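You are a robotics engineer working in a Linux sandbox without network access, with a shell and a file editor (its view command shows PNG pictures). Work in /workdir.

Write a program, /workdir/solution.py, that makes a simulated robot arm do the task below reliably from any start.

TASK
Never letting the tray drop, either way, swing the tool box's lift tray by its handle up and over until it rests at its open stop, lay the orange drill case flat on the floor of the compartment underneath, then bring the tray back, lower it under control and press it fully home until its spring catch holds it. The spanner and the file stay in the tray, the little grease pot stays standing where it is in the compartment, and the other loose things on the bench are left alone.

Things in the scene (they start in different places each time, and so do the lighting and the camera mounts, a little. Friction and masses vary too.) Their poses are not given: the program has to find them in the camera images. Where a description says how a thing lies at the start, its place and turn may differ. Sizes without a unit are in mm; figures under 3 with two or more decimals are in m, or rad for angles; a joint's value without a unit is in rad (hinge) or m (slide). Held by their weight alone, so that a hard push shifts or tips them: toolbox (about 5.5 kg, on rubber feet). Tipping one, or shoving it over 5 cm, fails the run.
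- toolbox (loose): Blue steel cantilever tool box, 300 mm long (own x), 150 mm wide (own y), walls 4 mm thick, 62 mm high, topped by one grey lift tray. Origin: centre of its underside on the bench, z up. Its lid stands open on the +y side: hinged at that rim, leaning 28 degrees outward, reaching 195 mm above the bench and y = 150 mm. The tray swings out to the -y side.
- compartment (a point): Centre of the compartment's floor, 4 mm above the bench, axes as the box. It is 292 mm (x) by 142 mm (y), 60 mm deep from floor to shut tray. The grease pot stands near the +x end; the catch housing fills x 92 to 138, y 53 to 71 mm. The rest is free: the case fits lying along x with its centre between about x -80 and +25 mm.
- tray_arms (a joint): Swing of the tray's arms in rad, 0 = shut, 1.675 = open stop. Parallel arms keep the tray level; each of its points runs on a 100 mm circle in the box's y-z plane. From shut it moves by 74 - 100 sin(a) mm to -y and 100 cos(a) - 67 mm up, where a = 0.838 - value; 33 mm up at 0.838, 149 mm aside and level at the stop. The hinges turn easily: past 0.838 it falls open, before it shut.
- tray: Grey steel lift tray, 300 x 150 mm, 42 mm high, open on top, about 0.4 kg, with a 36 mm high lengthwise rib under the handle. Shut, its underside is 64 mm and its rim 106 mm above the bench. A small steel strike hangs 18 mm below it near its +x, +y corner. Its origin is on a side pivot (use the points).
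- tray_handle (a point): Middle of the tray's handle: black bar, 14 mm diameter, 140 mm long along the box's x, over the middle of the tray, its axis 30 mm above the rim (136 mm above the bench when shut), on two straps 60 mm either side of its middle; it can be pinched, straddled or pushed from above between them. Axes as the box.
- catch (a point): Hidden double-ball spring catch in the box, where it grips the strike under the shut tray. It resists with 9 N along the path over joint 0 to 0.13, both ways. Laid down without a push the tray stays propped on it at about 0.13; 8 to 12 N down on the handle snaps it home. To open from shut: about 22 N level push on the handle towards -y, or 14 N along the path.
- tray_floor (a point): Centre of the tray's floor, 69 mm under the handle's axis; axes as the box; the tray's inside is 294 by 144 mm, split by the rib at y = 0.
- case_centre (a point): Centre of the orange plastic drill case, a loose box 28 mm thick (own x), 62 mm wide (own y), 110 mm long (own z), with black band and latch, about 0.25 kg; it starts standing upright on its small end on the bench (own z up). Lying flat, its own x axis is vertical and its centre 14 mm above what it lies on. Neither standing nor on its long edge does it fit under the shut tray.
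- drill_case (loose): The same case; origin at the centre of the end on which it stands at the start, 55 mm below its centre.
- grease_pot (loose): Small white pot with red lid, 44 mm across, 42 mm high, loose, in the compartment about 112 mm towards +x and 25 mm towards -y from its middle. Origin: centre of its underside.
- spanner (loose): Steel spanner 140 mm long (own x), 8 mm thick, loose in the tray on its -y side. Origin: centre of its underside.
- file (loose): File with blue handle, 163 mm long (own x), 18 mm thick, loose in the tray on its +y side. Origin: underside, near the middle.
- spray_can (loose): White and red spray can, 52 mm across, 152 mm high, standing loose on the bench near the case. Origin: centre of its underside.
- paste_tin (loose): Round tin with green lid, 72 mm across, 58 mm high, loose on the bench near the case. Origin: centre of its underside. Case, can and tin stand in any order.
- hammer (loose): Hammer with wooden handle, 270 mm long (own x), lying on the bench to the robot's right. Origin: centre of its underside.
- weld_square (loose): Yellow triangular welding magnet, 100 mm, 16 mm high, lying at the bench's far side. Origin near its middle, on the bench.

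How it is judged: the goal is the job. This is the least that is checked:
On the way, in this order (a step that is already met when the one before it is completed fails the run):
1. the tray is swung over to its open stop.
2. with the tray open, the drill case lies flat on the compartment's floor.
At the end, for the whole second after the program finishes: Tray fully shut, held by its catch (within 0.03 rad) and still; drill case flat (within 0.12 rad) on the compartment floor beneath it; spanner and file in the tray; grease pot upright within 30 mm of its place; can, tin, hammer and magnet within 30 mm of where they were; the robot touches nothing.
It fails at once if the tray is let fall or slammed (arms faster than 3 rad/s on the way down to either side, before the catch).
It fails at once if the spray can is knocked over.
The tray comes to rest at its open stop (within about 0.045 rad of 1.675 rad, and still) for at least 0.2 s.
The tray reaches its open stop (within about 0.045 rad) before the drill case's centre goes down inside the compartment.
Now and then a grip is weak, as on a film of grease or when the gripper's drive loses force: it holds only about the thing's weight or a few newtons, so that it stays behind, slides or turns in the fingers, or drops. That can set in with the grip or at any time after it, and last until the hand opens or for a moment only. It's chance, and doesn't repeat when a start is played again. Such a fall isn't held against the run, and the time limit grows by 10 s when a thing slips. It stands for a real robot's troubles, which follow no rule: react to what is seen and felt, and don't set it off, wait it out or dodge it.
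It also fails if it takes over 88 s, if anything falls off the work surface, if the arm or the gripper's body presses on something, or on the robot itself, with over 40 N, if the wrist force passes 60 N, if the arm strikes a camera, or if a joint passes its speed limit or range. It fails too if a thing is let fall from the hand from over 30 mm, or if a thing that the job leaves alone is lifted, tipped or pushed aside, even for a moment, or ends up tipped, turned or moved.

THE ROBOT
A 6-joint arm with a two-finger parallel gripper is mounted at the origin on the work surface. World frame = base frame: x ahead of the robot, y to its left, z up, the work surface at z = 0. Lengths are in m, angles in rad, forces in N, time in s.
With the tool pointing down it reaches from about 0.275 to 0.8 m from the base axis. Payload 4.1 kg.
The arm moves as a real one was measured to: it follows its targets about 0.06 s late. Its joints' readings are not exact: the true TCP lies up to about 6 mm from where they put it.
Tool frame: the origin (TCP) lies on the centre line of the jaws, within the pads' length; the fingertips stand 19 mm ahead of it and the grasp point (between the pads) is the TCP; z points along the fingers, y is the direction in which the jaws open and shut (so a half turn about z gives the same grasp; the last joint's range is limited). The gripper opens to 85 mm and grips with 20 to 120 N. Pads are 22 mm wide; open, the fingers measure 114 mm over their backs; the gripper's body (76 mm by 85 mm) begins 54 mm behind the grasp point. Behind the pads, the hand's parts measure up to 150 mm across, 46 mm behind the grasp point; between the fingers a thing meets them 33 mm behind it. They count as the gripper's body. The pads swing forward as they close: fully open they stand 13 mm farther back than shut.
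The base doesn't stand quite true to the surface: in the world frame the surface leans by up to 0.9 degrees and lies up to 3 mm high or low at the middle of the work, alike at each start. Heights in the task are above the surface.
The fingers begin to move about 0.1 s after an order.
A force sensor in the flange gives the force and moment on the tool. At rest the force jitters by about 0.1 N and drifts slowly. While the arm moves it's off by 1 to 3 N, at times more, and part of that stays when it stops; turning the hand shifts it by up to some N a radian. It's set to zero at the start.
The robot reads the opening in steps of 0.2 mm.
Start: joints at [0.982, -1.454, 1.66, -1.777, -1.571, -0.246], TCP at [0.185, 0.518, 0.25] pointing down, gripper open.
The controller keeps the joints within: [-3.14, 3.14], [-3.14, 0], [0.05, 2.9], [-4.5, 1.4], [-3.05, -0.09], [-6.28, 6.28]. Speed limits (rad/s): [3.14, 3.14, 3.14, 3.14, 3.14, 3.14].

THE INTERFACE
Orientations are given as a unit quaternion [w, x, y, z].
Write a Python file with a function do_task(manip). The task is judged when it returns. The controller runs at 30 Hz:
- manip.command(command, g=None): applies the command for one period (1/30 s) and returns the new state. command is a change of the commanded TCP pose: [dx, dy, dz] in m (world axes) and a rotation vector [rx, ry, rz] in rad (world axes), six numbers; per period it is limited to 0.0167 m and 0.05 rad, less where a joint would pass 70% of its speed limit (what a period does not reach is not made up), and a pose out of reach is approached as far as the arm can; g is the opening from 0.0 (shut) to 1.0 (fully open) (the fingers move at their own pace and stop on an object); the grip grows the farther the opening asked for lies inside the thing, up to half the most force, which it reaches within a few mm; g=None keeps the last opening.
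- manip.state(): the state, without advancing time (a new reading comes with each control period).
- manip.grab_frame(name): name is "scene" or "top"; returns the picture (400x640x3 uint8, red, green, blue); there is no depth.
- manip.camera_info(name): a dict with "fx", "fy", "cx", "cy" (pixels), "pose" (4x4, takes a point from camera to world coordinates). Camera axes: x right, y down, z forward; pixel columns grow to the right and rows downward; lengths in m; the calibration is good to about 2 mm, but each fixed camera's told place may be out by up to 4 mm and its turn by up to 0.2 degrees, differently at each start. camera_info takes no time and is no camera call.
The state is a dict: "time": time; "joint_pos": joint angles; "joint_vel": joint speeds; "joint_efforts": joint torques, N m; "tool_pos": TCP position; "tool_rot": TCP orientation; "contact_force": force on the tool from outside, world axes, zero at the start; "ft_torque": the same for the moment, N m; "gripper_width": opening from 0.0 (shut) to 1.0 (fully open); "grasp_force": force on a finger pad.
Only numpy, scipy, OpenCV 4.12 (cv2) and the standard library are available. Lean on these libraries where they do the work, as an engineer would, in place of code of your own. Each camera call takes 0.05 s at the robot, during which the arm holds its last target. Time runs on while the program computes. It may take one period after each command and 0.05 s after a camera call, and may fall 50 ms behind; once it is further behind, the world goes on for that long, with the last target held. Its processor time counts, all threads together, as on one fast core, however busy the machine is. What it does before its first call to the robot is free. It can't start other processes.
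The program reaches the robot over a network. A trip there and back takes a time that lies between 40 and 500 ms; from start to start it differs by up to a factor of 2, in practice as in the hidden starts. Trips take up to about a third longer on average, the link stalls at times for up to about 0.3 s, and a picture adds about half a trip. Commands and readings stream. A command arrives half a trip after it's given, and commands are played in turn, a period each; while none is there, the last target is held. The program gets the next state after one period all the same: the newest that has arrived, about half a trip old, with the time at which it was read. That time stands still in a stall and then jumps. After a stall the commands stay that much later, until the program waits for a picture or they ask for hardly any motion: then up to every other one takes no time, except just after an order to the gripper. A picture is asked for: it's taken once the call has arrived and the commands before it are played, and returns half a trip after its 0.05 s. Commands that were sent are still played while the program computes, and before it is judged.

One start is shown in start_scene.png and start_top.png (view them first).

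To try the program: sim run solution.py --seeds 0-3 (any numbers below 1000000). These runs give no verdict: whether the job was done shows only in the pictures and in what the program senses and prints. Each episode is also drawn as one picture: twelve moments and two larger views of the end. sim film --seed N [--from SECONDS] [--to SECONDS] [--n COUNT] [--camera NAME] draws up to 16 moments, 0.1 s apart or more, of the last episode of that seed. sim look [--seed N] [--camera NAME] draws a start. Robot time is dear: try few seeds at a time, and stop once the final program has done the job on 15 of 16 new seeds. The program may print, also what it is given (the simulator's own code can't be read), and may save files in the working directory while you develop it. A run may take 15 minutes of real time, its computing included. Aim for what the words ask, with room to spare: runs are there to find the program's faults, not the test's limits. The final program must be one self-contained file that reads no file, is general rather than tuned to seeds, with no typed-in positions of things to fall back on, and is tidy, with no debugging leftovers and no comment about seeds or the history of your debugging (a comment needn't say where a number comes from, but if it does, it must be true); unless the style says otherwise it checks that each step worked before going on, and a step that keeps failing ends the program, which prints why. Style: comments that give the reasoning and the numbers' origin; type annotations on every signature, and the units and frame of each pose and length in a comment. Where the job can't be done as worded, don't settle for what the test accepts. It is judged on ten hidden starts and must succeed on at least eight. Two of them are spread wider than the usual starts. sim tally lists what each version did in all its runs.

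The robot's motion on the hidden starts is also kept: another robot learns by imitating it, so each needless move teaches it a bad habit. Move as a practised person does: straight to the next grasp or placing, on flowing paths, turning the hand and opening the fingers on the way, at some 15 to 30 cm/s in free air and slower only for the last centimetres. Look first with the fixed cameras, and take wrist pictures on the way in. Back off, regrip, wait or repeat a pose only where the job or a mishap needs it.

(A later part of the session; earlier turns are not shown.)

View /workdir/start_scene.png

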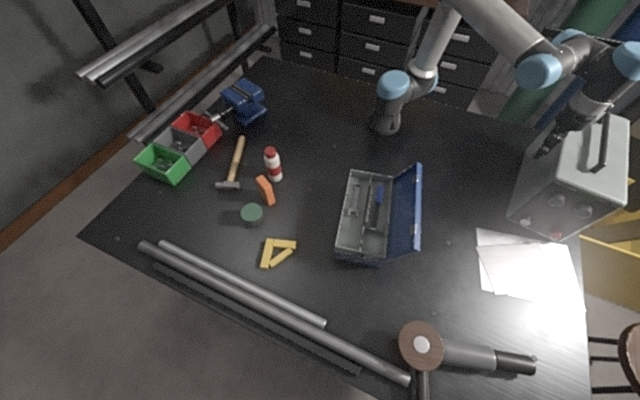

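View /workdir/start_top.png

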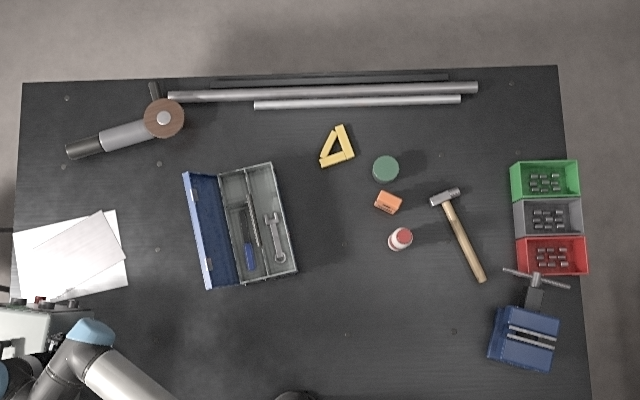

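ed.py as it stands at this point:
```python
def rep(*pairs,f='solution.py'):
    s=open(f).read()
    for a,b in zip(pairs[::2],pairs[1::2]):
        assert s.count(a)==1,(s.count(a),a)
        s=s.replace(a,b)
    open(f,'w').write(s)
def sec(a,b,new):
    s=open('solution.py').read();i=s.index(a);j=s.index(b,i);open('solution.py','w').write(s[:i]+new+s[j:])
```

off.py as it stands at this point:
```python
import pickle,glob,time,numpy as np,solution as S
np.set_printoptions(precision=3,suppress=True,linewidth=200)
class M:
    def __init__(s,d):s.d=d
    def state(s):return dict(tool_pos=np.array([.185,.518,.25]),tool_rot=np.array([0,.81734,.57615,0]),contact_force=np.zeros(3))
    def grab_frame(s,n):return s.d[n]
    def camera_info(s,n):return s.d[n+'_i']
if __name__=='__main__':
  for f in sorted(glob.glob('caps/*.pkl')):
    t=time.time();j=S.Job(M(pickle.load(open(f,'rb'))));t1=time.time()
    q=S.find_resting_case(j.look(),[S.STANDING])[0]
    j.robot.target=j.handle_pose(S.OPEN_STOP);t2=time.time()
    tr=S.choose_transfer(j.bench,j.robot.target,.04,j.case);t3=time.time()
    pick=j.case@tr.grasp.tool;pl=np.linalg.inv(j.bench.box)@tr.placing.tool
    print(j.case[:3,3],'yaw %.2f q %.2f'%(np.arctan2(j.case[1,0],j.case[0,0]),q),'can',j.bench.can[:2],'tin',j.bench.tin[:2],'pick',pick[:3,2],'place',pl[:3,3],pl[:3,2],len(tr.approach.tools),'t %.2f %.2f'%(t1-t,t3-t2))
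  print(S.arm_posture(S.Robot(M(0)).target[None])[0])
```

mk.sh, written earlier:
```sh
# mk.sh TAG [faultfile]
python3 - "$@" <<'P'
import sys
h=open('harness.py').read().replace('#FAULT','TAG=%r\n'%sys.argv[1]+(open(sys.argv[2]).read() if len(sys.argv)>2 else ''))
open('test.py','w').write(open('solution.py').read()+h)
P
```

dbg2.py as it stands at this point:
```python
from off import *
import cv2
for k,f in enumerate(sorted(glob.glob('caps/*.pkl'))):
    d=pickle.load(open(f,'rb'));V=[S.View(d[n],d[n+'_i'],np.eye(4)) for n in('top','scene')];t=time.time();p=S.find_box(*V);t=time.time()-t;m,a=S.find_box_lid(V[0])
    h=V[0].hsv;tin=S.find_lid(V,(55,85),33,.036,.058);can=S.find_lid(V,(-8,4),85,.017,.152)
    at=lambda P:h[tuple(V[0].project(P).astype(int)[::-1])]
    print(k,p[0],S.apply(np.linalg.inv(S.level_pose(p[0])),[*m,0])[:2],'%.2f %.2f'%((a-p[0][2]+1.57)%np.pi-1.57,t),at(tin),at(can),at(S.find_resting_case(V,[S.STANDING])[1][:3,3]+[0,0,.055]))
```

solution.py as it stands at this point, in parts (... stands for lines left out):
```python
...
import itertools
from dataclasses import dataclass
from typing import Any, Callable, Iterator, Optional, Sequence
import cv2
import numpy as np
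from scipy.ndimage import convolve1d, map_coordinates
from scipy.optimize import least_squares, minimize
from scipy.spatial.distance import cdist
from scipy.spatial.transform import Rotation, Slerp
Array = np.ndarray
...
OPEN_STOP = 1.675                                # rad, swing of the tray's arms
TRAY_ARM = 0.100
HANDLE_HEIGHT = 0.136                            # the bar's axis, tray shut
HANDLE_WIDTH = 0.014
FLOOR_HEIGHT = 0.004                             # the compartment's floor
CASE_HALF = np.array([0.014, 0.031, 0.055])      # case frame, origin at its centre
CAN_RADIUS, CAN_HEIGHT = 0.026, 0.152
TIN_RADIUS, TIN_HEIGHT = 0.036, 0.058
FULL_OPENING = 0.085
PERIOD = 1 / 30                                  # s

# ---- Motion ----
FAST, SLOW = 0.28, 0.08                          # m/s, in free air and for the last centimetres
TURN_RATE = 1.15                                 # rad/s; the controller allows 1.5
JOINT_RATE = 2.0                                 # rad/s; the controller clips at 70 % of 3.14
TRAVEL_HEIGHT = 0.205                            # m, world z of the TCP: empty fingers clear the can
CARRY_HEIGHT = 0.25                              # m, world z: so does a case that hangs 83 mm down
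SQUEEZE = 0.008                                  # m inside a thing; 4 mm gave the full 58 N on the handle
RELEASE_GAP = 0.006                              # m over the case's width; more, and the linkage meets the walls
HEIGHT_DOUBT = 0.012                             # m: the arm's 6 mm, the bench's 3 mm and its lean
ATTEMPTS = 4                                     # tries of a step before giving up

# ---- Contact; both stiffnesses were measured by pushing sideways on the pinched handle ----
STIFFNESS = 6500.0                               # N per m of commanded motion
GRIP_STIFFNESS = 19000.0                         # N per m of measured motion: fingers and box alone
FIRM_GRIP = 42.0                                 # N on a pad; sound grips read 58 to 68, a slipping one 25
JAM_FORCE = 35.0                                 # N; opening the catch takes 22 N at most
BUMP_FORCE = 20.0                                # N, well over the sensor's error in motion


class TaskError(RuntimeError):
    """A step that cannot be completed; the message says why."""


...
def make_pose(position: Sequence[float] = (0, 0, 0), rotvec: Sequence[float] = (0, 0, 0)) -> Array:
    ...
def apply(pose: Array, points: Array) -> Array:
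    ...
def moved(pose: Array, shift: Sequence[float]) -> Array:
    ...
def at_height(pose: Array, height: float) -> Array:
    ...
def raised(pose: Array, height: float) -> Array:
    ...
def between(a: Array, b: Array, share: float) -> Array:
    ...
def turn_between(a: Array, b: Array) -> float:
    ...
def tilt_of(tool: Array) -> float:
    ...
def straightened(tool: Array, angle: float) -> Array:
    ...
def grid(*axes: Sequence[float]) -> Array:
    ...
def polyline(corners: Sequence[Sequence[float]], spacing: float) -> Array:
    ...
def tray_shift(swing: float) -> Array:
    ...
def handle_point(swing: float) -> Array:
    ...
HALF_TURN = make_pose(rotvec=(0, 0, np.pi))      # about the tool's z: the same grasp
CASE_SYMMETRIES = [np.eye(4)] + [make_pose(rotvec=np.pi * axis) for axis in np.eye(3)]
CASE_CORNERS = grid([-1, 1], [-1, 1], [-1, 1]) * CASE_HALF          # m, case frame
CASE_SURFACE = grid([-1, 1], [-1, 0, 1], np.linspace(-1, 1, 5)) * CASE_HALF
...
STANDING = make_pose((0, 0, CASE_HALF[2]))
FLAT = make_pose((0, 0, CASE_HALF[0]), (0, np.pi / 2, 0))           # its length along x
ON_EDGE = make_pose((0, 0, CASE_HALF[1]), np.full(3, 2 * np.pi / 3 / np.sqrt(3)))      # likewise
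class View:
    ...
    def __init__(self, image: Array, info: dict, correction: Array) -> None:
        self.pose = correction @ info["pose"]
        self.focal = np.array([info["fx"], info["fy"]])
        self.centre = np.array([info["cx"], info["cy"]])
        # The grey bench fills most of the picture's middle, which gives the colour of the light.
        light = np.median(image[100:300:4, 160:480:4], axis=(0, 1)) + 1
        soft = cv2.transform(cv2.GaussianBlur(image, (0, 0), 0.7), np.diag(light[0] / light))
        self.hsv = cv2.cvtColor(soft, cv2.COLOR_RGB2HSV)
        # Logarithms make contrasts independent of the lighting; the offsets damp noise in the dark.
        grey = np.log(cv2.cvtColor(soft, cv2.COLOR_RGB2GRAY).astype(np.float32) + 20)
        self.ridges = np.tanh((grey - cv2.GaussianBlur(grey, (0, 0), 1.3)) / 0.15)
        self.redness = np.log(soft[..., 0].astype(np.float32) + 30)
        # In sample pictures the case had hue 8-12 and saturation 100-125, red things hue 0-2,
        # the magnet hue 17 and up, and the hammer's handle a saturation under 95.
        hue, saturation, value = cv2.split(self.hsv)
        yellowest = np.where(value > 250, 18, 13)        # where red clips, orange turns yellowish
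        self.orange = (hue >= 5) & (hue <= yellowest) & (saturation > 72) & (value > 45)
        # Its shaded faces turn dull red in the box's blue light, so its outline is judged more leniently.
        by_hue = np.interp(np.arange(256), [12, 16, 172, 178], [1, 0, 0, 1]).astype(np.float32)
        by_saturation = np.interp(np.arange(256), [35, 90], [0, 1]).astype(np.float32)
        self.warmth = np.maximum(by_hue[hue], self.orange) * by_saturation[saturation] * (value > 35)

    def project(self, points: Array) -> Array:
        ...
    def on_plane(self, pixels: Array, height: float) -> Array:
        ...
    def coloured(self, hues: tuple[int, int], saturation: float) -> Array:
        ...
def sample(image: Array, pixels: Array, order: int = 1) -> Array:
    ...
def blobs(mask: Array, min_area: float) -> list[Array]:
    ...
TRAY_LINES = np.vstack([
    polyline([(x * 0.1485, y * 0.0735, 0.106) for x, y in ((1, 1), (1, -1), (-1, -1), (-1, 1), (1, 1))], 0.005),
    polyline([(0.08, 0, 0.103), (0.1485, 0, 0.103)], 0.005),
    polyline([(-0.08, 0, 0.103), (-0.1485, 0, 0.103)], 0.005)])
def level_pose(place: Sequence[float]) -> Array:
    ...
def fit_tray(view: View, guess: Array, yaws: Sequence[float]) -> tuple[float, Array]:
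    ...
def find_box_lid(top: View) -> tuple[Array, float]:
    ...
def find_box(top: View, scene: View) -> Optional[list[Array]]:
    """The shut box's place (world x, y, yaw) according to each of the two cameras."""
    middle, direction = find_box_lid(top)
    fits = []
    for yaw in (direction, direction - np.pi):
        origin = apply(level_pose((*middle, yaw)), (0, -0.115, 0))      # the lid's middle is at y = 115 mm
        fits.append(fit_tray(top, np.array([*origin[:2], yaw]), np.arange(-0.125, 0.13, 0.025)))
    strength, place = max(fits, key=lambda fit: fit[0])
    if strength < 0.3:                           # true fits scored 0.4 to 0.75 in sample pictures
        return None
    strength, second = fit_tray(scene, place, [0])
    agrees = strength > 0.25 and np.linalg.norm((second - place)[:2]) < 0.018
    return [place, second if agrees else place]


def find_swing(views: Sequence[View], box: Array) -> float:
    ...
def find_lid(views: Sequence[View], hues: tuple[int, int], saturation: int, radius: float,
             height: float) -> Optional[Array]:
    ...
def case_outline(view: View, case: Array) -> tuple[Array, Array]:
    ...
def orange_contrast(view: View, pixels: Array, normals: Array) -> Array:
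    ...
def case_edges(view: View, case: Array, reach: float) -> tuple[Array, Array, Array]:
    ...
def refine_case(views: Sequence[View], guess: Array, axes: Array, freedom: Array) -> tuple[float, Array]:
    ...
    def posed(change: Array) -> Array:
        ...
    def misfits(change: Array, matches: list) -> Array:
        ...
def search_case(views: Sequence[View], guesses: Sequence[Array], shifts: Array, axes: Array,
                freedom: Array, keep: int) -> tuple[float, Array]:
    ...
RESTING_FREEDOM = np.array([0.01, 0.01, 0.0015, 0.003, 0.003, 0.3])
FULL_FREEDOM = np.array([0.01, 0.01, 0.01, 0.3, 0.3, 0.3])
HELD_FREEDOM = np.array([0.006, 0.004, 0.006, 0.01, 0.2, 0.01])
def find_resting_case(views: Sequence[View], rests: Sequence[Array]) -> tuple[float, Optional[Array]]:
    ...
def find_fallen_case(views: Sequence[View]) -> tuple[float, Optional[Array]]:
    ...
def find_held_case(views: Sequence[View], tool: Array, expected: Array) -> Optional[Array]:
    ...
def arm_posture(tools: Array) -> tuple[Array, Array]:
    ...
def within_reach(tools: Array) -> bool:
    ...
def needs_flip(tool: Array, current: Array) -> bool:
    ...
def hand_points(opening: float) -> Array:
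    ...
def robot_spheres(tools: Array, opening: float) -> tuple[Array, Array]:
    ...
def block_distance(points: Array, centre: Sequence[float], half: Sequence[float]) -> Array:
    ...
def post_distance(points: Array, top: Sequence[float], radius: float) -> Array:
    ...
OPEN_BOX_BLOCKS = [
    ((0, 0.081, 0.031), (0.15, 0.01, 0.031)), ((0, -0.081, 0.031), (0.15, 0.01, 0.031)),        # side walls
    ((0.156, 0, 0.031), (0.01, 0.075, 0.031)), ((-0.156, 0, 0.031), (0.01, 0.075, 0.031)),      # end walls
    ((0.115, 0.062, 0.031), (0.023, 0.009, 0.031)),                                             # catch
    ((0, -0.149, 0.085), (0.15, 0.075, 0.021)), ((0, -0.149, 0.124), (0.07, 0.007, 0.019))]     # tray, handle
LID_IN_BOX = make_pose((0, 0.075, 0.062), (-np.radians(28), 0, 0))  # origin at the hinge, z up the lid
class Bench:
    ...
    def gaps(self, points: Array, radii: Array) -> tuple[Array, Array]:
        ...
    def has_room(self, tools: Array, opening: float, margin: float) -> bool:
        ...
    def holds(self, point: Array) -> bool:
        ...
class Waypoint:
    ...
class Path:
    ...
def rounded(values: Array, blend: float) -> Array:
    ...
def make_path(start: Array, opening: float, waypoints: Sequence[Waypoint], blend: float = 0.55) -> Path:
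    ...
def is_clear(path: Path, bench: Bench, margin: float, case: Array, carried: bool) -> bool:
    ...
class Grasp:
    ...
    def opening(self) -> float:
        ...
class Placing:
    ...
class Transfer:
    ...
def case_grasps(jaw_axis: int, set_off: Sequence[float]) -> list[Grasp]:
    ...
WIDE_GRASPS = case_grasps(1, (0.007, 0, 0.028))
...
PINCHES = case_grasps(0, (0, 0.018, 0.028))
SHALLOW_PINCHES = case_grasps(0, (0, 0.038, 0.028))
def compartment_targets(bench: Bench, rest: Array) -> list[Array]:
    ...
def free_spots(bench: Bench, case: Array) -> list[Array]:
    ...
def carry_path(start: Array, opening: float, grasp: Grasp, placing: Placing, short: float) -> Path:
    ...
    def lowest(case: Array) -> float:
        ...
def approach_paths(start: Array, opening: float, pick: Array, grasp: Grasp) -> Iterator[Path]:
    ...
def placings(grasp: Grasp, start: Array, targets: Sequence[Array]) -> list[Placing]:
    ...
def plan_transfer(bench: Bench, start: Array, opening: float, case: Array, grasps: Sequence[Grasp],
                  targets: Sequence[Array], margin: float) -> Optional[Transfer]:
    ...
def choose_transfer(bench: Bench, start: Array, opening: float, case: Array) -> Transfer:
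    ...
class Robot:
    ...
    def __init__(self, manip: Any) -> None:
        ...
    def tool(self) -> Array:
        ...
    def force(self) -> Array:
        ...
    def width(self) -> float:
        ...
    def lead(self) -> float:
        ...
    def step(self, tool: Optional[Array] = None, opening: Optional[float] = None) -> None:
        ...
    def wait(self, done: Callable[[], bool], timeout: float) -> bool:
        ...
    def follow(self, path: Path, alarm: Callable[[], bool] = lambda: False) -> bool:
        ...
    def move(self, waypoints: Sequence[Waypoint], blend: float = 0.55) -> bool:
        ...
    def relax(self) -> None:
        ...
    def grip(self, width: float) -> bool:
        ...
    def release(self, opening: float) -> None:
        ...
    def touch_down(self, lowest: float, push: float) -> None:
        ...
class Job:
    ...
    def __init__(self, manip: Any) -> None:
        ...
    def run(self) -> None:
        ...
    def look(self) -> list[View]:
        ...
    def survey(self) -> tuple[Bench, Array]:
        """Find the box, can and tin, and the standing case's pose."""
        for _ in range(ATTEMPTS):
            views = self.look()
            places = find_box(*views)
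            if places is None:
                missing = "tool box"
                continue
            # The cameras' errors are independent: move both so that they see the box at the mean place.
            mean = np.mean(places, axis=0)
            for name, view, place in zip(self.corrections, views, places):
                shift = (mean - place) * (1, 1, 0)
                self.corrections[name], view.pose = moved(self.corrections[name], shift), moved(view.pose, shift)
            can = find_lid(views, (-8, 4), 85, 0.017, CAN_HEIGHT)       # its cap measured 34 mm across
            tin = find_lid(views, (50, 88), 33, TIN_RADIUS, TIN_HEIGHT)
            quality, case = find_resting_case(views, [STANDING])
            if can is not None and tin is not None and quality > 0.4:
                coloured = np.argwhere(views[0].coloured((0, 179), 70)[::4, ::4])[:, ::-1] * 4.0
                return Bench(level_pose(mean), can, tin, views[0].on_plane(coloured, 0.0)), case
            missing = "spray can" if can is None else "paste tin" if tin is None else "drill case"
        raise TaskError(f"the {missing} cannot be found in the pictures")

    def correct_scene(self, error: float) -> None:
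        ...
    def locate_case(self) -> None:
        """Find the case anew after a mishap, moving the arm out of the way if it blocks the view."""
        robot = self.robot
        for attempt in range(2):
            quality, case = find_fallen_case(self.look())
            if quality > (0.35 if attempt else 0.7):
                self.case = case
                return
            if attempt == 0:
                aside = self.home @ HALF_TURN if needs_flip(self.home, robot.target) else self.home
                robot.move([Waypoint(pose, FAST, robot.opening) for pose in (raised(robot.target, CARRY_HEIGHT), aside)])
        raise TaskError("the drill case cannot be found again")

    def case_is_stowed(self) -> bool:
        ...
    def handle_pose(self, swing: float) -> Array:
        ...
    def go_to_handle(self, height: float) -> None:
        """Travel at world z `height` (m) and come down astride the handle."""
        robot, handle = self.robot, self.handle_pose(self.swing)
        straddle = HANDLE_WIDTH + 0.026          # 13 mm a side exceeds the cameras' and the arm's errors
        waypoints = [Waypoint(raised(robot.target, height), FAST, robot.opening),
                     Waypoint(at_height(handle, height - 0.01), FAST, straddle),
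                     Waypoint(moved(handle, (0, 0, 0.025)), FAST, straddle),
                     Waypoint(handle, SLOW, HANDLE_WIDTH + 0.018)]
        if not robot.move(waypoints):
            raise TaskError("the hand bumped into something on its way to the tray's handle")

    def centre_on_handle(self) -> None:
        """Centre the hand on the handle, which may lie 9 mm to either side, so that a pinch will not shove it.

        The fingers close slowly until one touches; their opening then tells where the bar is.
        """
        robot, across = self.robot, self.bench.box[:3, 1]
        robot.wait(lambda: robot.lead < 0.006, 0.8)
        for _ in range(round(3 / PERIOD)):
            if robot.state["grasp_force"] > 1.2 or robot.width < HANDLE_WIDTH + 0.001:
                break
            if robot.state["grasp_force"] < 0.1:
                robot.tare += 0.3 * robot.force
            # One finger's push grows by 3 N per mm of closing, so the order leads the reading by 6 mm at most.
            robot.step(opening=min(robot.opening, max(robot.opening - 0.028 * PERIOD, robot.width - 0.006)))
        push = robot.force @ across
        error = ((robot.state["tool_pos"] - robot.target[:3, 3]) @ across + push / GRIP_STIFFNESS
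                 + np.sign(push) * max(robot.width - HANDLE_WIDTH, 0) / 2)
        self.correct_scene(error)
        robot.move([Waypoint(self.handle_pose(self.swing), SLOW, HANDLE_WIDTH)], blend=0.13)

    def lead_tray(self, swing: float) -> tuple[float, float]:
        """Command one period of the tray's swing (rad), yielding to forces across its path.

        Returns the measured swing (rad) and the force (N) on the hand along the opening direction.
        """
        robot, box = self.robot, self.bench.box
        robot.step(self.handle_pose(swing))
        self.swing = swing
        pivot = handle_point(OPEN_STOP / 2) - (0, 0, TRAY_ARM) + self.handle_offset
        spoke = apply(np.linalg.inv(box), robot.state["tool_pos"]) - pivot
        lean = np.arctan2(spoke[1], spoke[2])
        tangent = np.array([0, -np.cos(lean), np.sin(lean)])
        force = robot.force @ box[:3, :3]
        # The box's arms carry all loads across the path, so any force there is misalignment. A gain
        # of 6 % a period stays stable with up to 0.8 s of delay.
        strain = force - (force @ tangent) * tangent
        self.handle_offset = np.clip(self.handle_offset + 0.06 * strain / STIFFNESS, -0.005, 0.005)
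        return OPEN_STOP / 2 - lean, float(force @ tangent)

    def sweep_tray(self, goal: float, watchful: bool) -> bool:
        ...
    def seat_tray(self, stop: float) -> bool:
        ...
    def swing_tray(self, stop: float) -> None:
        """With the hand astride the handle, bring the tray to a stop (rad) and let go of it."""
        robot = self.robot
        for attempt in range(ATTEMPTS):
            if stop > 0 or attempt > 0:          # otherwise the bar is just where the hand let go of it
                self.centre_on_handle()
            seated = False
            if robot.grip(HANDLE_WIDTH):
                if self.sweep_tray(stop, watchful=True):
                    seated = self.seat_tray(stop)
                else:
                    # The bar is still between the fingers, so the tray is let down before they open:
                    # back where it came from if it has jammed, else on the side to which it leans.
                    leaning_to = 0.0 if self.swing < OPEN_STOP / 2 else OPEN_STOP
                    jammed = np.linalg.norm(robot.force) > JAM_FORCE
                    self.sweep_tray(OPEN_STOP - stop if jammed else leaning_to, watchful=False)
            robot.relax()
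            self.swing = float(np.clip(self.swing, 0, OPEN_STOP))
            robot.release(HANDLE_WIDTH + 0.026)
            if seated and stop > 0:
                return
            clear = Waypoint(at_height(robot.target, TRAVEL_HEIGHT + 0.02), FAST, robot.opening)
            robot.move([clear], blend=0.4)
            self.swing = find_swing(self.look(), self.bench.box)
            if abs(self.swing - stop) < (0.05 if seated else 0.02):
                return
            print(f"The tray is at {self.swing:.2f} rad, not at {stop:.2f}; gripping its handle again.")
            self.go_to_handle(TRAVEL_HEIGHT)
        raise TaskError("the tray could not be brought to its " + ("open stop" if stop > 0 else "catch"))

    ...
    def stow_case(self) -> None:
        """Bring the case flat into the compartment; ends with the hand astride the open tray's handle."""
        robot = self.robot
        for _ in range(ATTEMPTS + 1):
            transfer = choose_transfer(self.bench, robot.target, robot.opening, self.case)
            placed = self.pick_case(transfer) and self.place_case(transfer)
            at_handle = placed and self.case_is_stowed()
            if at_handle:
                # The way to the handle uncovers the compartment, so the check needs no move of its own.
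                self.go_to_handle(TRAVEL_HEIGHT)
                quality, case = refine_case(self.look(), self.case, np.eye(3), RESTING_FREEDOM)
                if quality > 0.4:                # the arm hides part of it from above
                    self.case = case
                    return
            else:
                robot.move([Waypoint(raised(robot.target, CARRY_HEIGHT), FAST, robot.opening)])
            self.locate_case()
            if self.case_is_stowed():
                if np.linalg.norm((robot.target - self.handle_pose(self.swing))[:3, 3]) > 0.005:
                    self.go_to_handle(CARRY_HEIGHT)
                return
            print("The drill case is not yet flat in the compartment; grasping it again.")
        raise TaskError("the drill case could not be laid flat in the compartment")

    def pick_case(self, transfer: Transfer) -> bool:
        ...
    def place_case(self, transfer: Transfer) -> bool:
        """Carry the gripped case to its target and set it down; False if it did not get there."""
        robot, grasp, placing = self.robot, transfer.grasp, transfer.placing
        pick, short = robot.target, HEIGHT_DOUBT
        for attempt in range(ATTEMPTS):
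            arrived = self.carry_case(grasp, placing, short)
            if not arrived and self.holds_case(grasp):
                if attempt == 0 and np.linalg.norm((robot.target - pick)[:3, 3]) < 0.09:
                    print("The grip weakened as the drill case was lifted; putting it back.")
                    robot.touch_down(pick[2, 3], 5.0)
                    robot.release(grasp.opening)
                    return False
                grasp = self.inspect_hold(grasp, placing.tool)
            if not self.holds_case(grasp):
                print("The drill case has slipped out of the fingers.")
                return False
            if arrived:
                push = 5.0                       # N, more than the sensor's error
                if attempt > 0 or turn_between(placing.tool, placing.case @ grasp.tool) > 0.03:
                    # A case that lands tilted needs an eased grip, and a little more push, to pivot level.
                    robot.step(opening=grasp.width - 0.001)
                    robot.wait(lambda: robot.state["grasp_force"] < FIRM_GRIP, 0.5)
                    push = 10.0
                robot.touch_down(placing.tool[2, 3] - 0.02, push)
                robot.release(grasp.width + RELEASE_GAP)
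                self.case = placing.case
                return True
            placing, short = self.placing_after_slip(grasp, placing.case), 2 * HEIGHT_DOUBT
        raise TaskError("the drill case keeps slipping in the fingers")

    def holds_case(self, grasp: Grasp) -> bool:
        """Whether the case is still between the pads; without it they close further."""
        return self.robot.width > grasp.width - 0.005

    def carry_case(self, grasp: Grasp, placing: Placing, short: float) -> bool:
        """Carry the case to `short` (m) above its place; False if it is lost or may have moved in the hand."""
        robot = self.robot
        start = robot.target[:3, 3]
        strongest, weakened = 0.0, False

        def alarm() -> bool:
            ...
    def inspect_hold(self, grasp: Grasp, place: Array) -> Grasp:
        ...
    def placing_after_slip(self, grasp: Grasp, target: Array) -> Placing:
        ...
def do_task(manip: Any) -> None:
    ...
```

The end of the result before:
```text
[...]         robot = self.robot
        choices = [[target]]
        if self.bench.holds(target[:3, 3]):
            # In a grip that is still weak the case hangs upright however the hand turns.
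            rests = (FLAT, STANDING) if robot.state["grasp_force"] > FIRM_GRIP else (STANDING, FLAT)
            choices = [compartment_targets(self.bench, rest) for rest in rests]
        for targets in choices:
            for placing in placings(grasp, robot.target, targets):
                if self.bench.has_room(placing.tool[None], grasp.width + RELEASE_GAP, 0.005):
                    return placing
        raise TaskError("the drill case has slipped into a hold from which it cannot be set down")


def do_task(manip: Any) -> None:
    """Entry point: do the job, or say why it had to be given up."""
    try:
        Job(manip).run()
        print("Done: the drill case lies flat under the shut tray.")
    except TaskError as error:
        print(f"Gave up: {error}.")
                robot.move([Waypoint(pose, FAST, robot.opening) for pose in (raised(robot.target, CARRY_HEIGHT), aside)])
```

```bash
cd /workdir; python3 - <<'E'
from ed import *
sec('        robot, handle = self.robot, self.handle_pose(self.swing)','    def centre_on_handle','''        robot, handle = self.robot, self.handle_pose(self.swing)
        for _ in range(2):
            if robot.move([Waypoint(raised(robot.target, height), FAST, robot.opening),
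                           Waypoint(at_height(handle, height - 0.01), FAST, STRADDLE),
                           Waypoint(moved(handle, (0, 0, 0.025)), FAST, STRADDLE),
                           Waypoint(handle, SLOW, HANDLE_WIDTH + 0.018)]):
                return
        raise TaskError("the hand keeps bumping into something on its way to the tray's handle")

''')
sec('            placed = self.pick_case(transfer) and','            self.locate_case()','''            if not (self.pick_case(transfer) and self.place_case(transfer)):
                robot.move([Waypoint(raised(robot.target, CARRY_HEIGHT), FAST, robot.opening)])
            elif not self.case_is_stowed():
                continue                         # it was only put down for a better grasp
            else:
                # The way to the handle uncovers the compartment, and the pictures are taken while
                # the fingers close, so the check needs no move and no pause of its own.
                self.go_to_handle(TRAVEL_HEIGHT)
                robot.step(opening=HANDLE_WIDTH - SQUEEZE)
                quality, _ = refine_case(self.look(), self.case, np.eye(3), RESTING_FREEDOM)
                if quality > 0.4:                # the arm hides part of it from above
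                    return
                robot.release(STRADDLE)
''')
rep('robot.release(HANDLE_WIDTH + 0.026)','robot.release(STRADDLE)',
'RELEASE_GAP = 0.006 ','STRADDLE = HANDLE_WIDTH + 0.026                  # m open round the handle: 13 mm a side exceeds all errors\nRELEASE_GAP = 0.006 ',
'4 mm gave the full','5 mm gave the full','read 58 to 68','read 58 to 71',
'BUMP_FORCE = 20.0 ','BUMP_FORCE = 22.0 ',
'''any force there is misalignment. A gain
        # of 6 % a period stays stable with up to 0.8 s of delay.''','''any force there is misalignment. Only
        # 4 % of it is corrected each period, because the readings may be 10 periods old.''','0.06 * strain','0.04 * strain',
'true fits scored 0.4 to 0.75 in sample pictures','true fits scored about 0.55 to 0.75 in sample pictures',
'# its cap measured 34 mm across','# its cap shows about 34 mm across',
'the case had hue 8-12 and saturation 100-125','the case had about hue 8-12 and saturation 100-130',
'''                robot.move([Waypoint(pose, FAST, robot.opening) for pose in (raised(robot.target, CARRY_HEIGHT), aside)])''','''                route = (raised(robot.target, CARRY_HEIGHT), aside)
                robot.move([Waypoint(pose, FAST, robot.opening) for pose in route])''',
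'''        for _ in range(ATTEMPTS + 1):
            transfer''','''        for _ in range(ATTEMPTS + 2):            # a case that fell on its edge may need two regrasps
            transfer''')
E
python3 - <<'E'
from off import *
for f in sorted(glob.glob('caps/*.pkl'))[:4]:
    d=pickle.load(open(f,'rb'));j=S.Job(M(d));v=j.look()[0]
    for o in S.blobs(v.coloured((-8,4),85),40):
        p=v.on_plane(o,.152)
        if np.linalg.norm(p.mean(0)-j.bench.can)<.01:print(2*np.linalg.norm(p-p.mean(0),axis=1).mean())
E
cat > f4.py <<'E'
def _fault(s):
    r=s.job.robot;ph=s.phase[-1:];d=s.__dict__
    if s.g>.75 and d.get('c'):d['c']=0
    if ph==['carry_case'] and 'b' not in d and r.target[2,3]>.2:d['b']=1;d['c']=1
    if d.get('c'):return min(.0615,s.g*.085+.0075)/.085
E
cat > f5.py <<'E'
_pt=plan_transfer;_n=[0]
def plan_transfer(*a):
    _n[0]+=1
    return None if _n[0]<=2 else _pt(*a)
E
sh mk.sh g f4.py; sim run test.py --seeds 11;sh mk.sh h f5.py; sim run test.py --seeds 12
```

```text
0.03361140701613748
0.03454365540215408
0.03362905965052596
0.035056592884168895
seed 11: ran (35.32 s, 0.19 s of it while the program computed)
  peaks (forces smoothed over 0.04 s; joint_speed as a share of its limit): {'wrist_N': 26.17, 'joint_speed': 0.58}
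  printed:
        0.0-  0.5 survey  F0 (array([0.5256, 0.1843]), array([ 0.5188, -0.3341,  0.0541]))
        0.5-  3.3 go_to_handle  F2 
        4.1-  4.1 correct_scene  F0 4.738808420431809
        3.3-  4.3 centre_on_handle  F7 
        4.7-  6.8 sweep_tray True F14 grip min 58
        6.8-  7.3 seat_tray True F8 (np.float64(1.684), array([-0.1011,  0.0761, -0.3967]))
        7.8- 10.8 pick_case True F13 (array([ 0.6948,  0.1329, -0.7068]), array([-0.6806,  0.1917, -0.7071]), 0.06051422716627635)
       10.8- 14.0 carry_case False F8 grip min 11
             find_held_case unmoved
       14.0- 16.3 inspect_hold  F4 
       16.3- 17.7 carry_case True F2 grip min 11
       17.7- 20.3 touch_down  F13 dz 1.5
       10.8- 20.6 place_case True F16 
       20.6- 22.7 pick_case True F10 (array([ 0.6806, -0.1917, -0.7071]), array([-0.6806,  0.1917, -0.7071]), 0.06051422716627635)
       22.7- 25.9 carry_case True F4 grip min 68
       25.9- 26.9 touch_down  F15 dz 3.7
       22.7- 27.2 place_case True F26 
       27.2- 29.4 go_to_handle  F5 
             refine_case q 0.86[-2.7845  0.1603  4.4715]
       30.0- 32.1 sweep_tray True F9 grip min 58
       32.1- 32.4 seat_tray True F16 (np.float64(-0.02), array([-0.1118,  0.1027,  0.39  ]))
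             find_swing 0.00
    Done: the drill case lies flat under the shut tray.
    /workdir/logs/g_277.pkl
seed 11 drawn, picture: /workdir/pics/film_46_11.png
1 run
seed 12: ran (30.9 s, 0.12 s of it while the program computed)
  peaks (forces smoothed over 0.04 s; joint_speed as a share of its limit): {'wrist_N': 28.6, 'joint_speed': 0.45}
  printed:
        0.0-  0.6 survey  F0 (array([0.4498, 0.2811]), array([ 0.5555, -0.1849,  0.0564]))
        0.6-  3.0 go_to_handle  F3 
        4.6-  4.6 correct_scene  F0 0.4276066236888191
        3.0-  4.7 centre_on_handle  F4 
        4.8-  7.0 sweep_tray True F16 grip min 6
        7.0-  7.4 seat_tray True F9 (np.float64(1.682), array([ 1.284 ,  0.1191, -0.6653]))
        7.9- 10.8 pick_case True F40 (array([ 0.1282, -0.023 , -0.9915]), array([ 0.1266, -0.0318, -0.9914]), 0.06164988290398127)
       10.8- 12.5 carry_case True F6 grip min 66
       12.5- 13.8 touch_down  F10 dz 2.0
       10.8- 14.1 place_case True F28 
       14.1- 16.9 pick_case True F21 (array([-0.7695,  0.193 , -0.6088]), array([ 0.5975, -0.1164, -0.7934]), 0.0606764637002342)
       16.9- 20.9 carry_case True F7 grip min 65
       20.9- 21.9 touch_down  F9 dz 3.1
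       16.9- 22.3 place_case True F20 
       22.3- 24.5 go_to_handle  F2 
             refine_case q 0.78[ 3.5473 -1.5474  2.5505]
       25.1- 27.2 sweep_tray True F10 grip min 58
       27.2- 27.5 seat_tray True F16 (np.float64(-0.021), array([0.3051, 0.0419, 0.3803]))
             find_swing 0.00
    Done: the drill case lies flat under the shut tray.
    /workdir/logs/h_969.pkl
seed 12 drawn, picture: /workdir/pics/film_47_12.png
1 run
```

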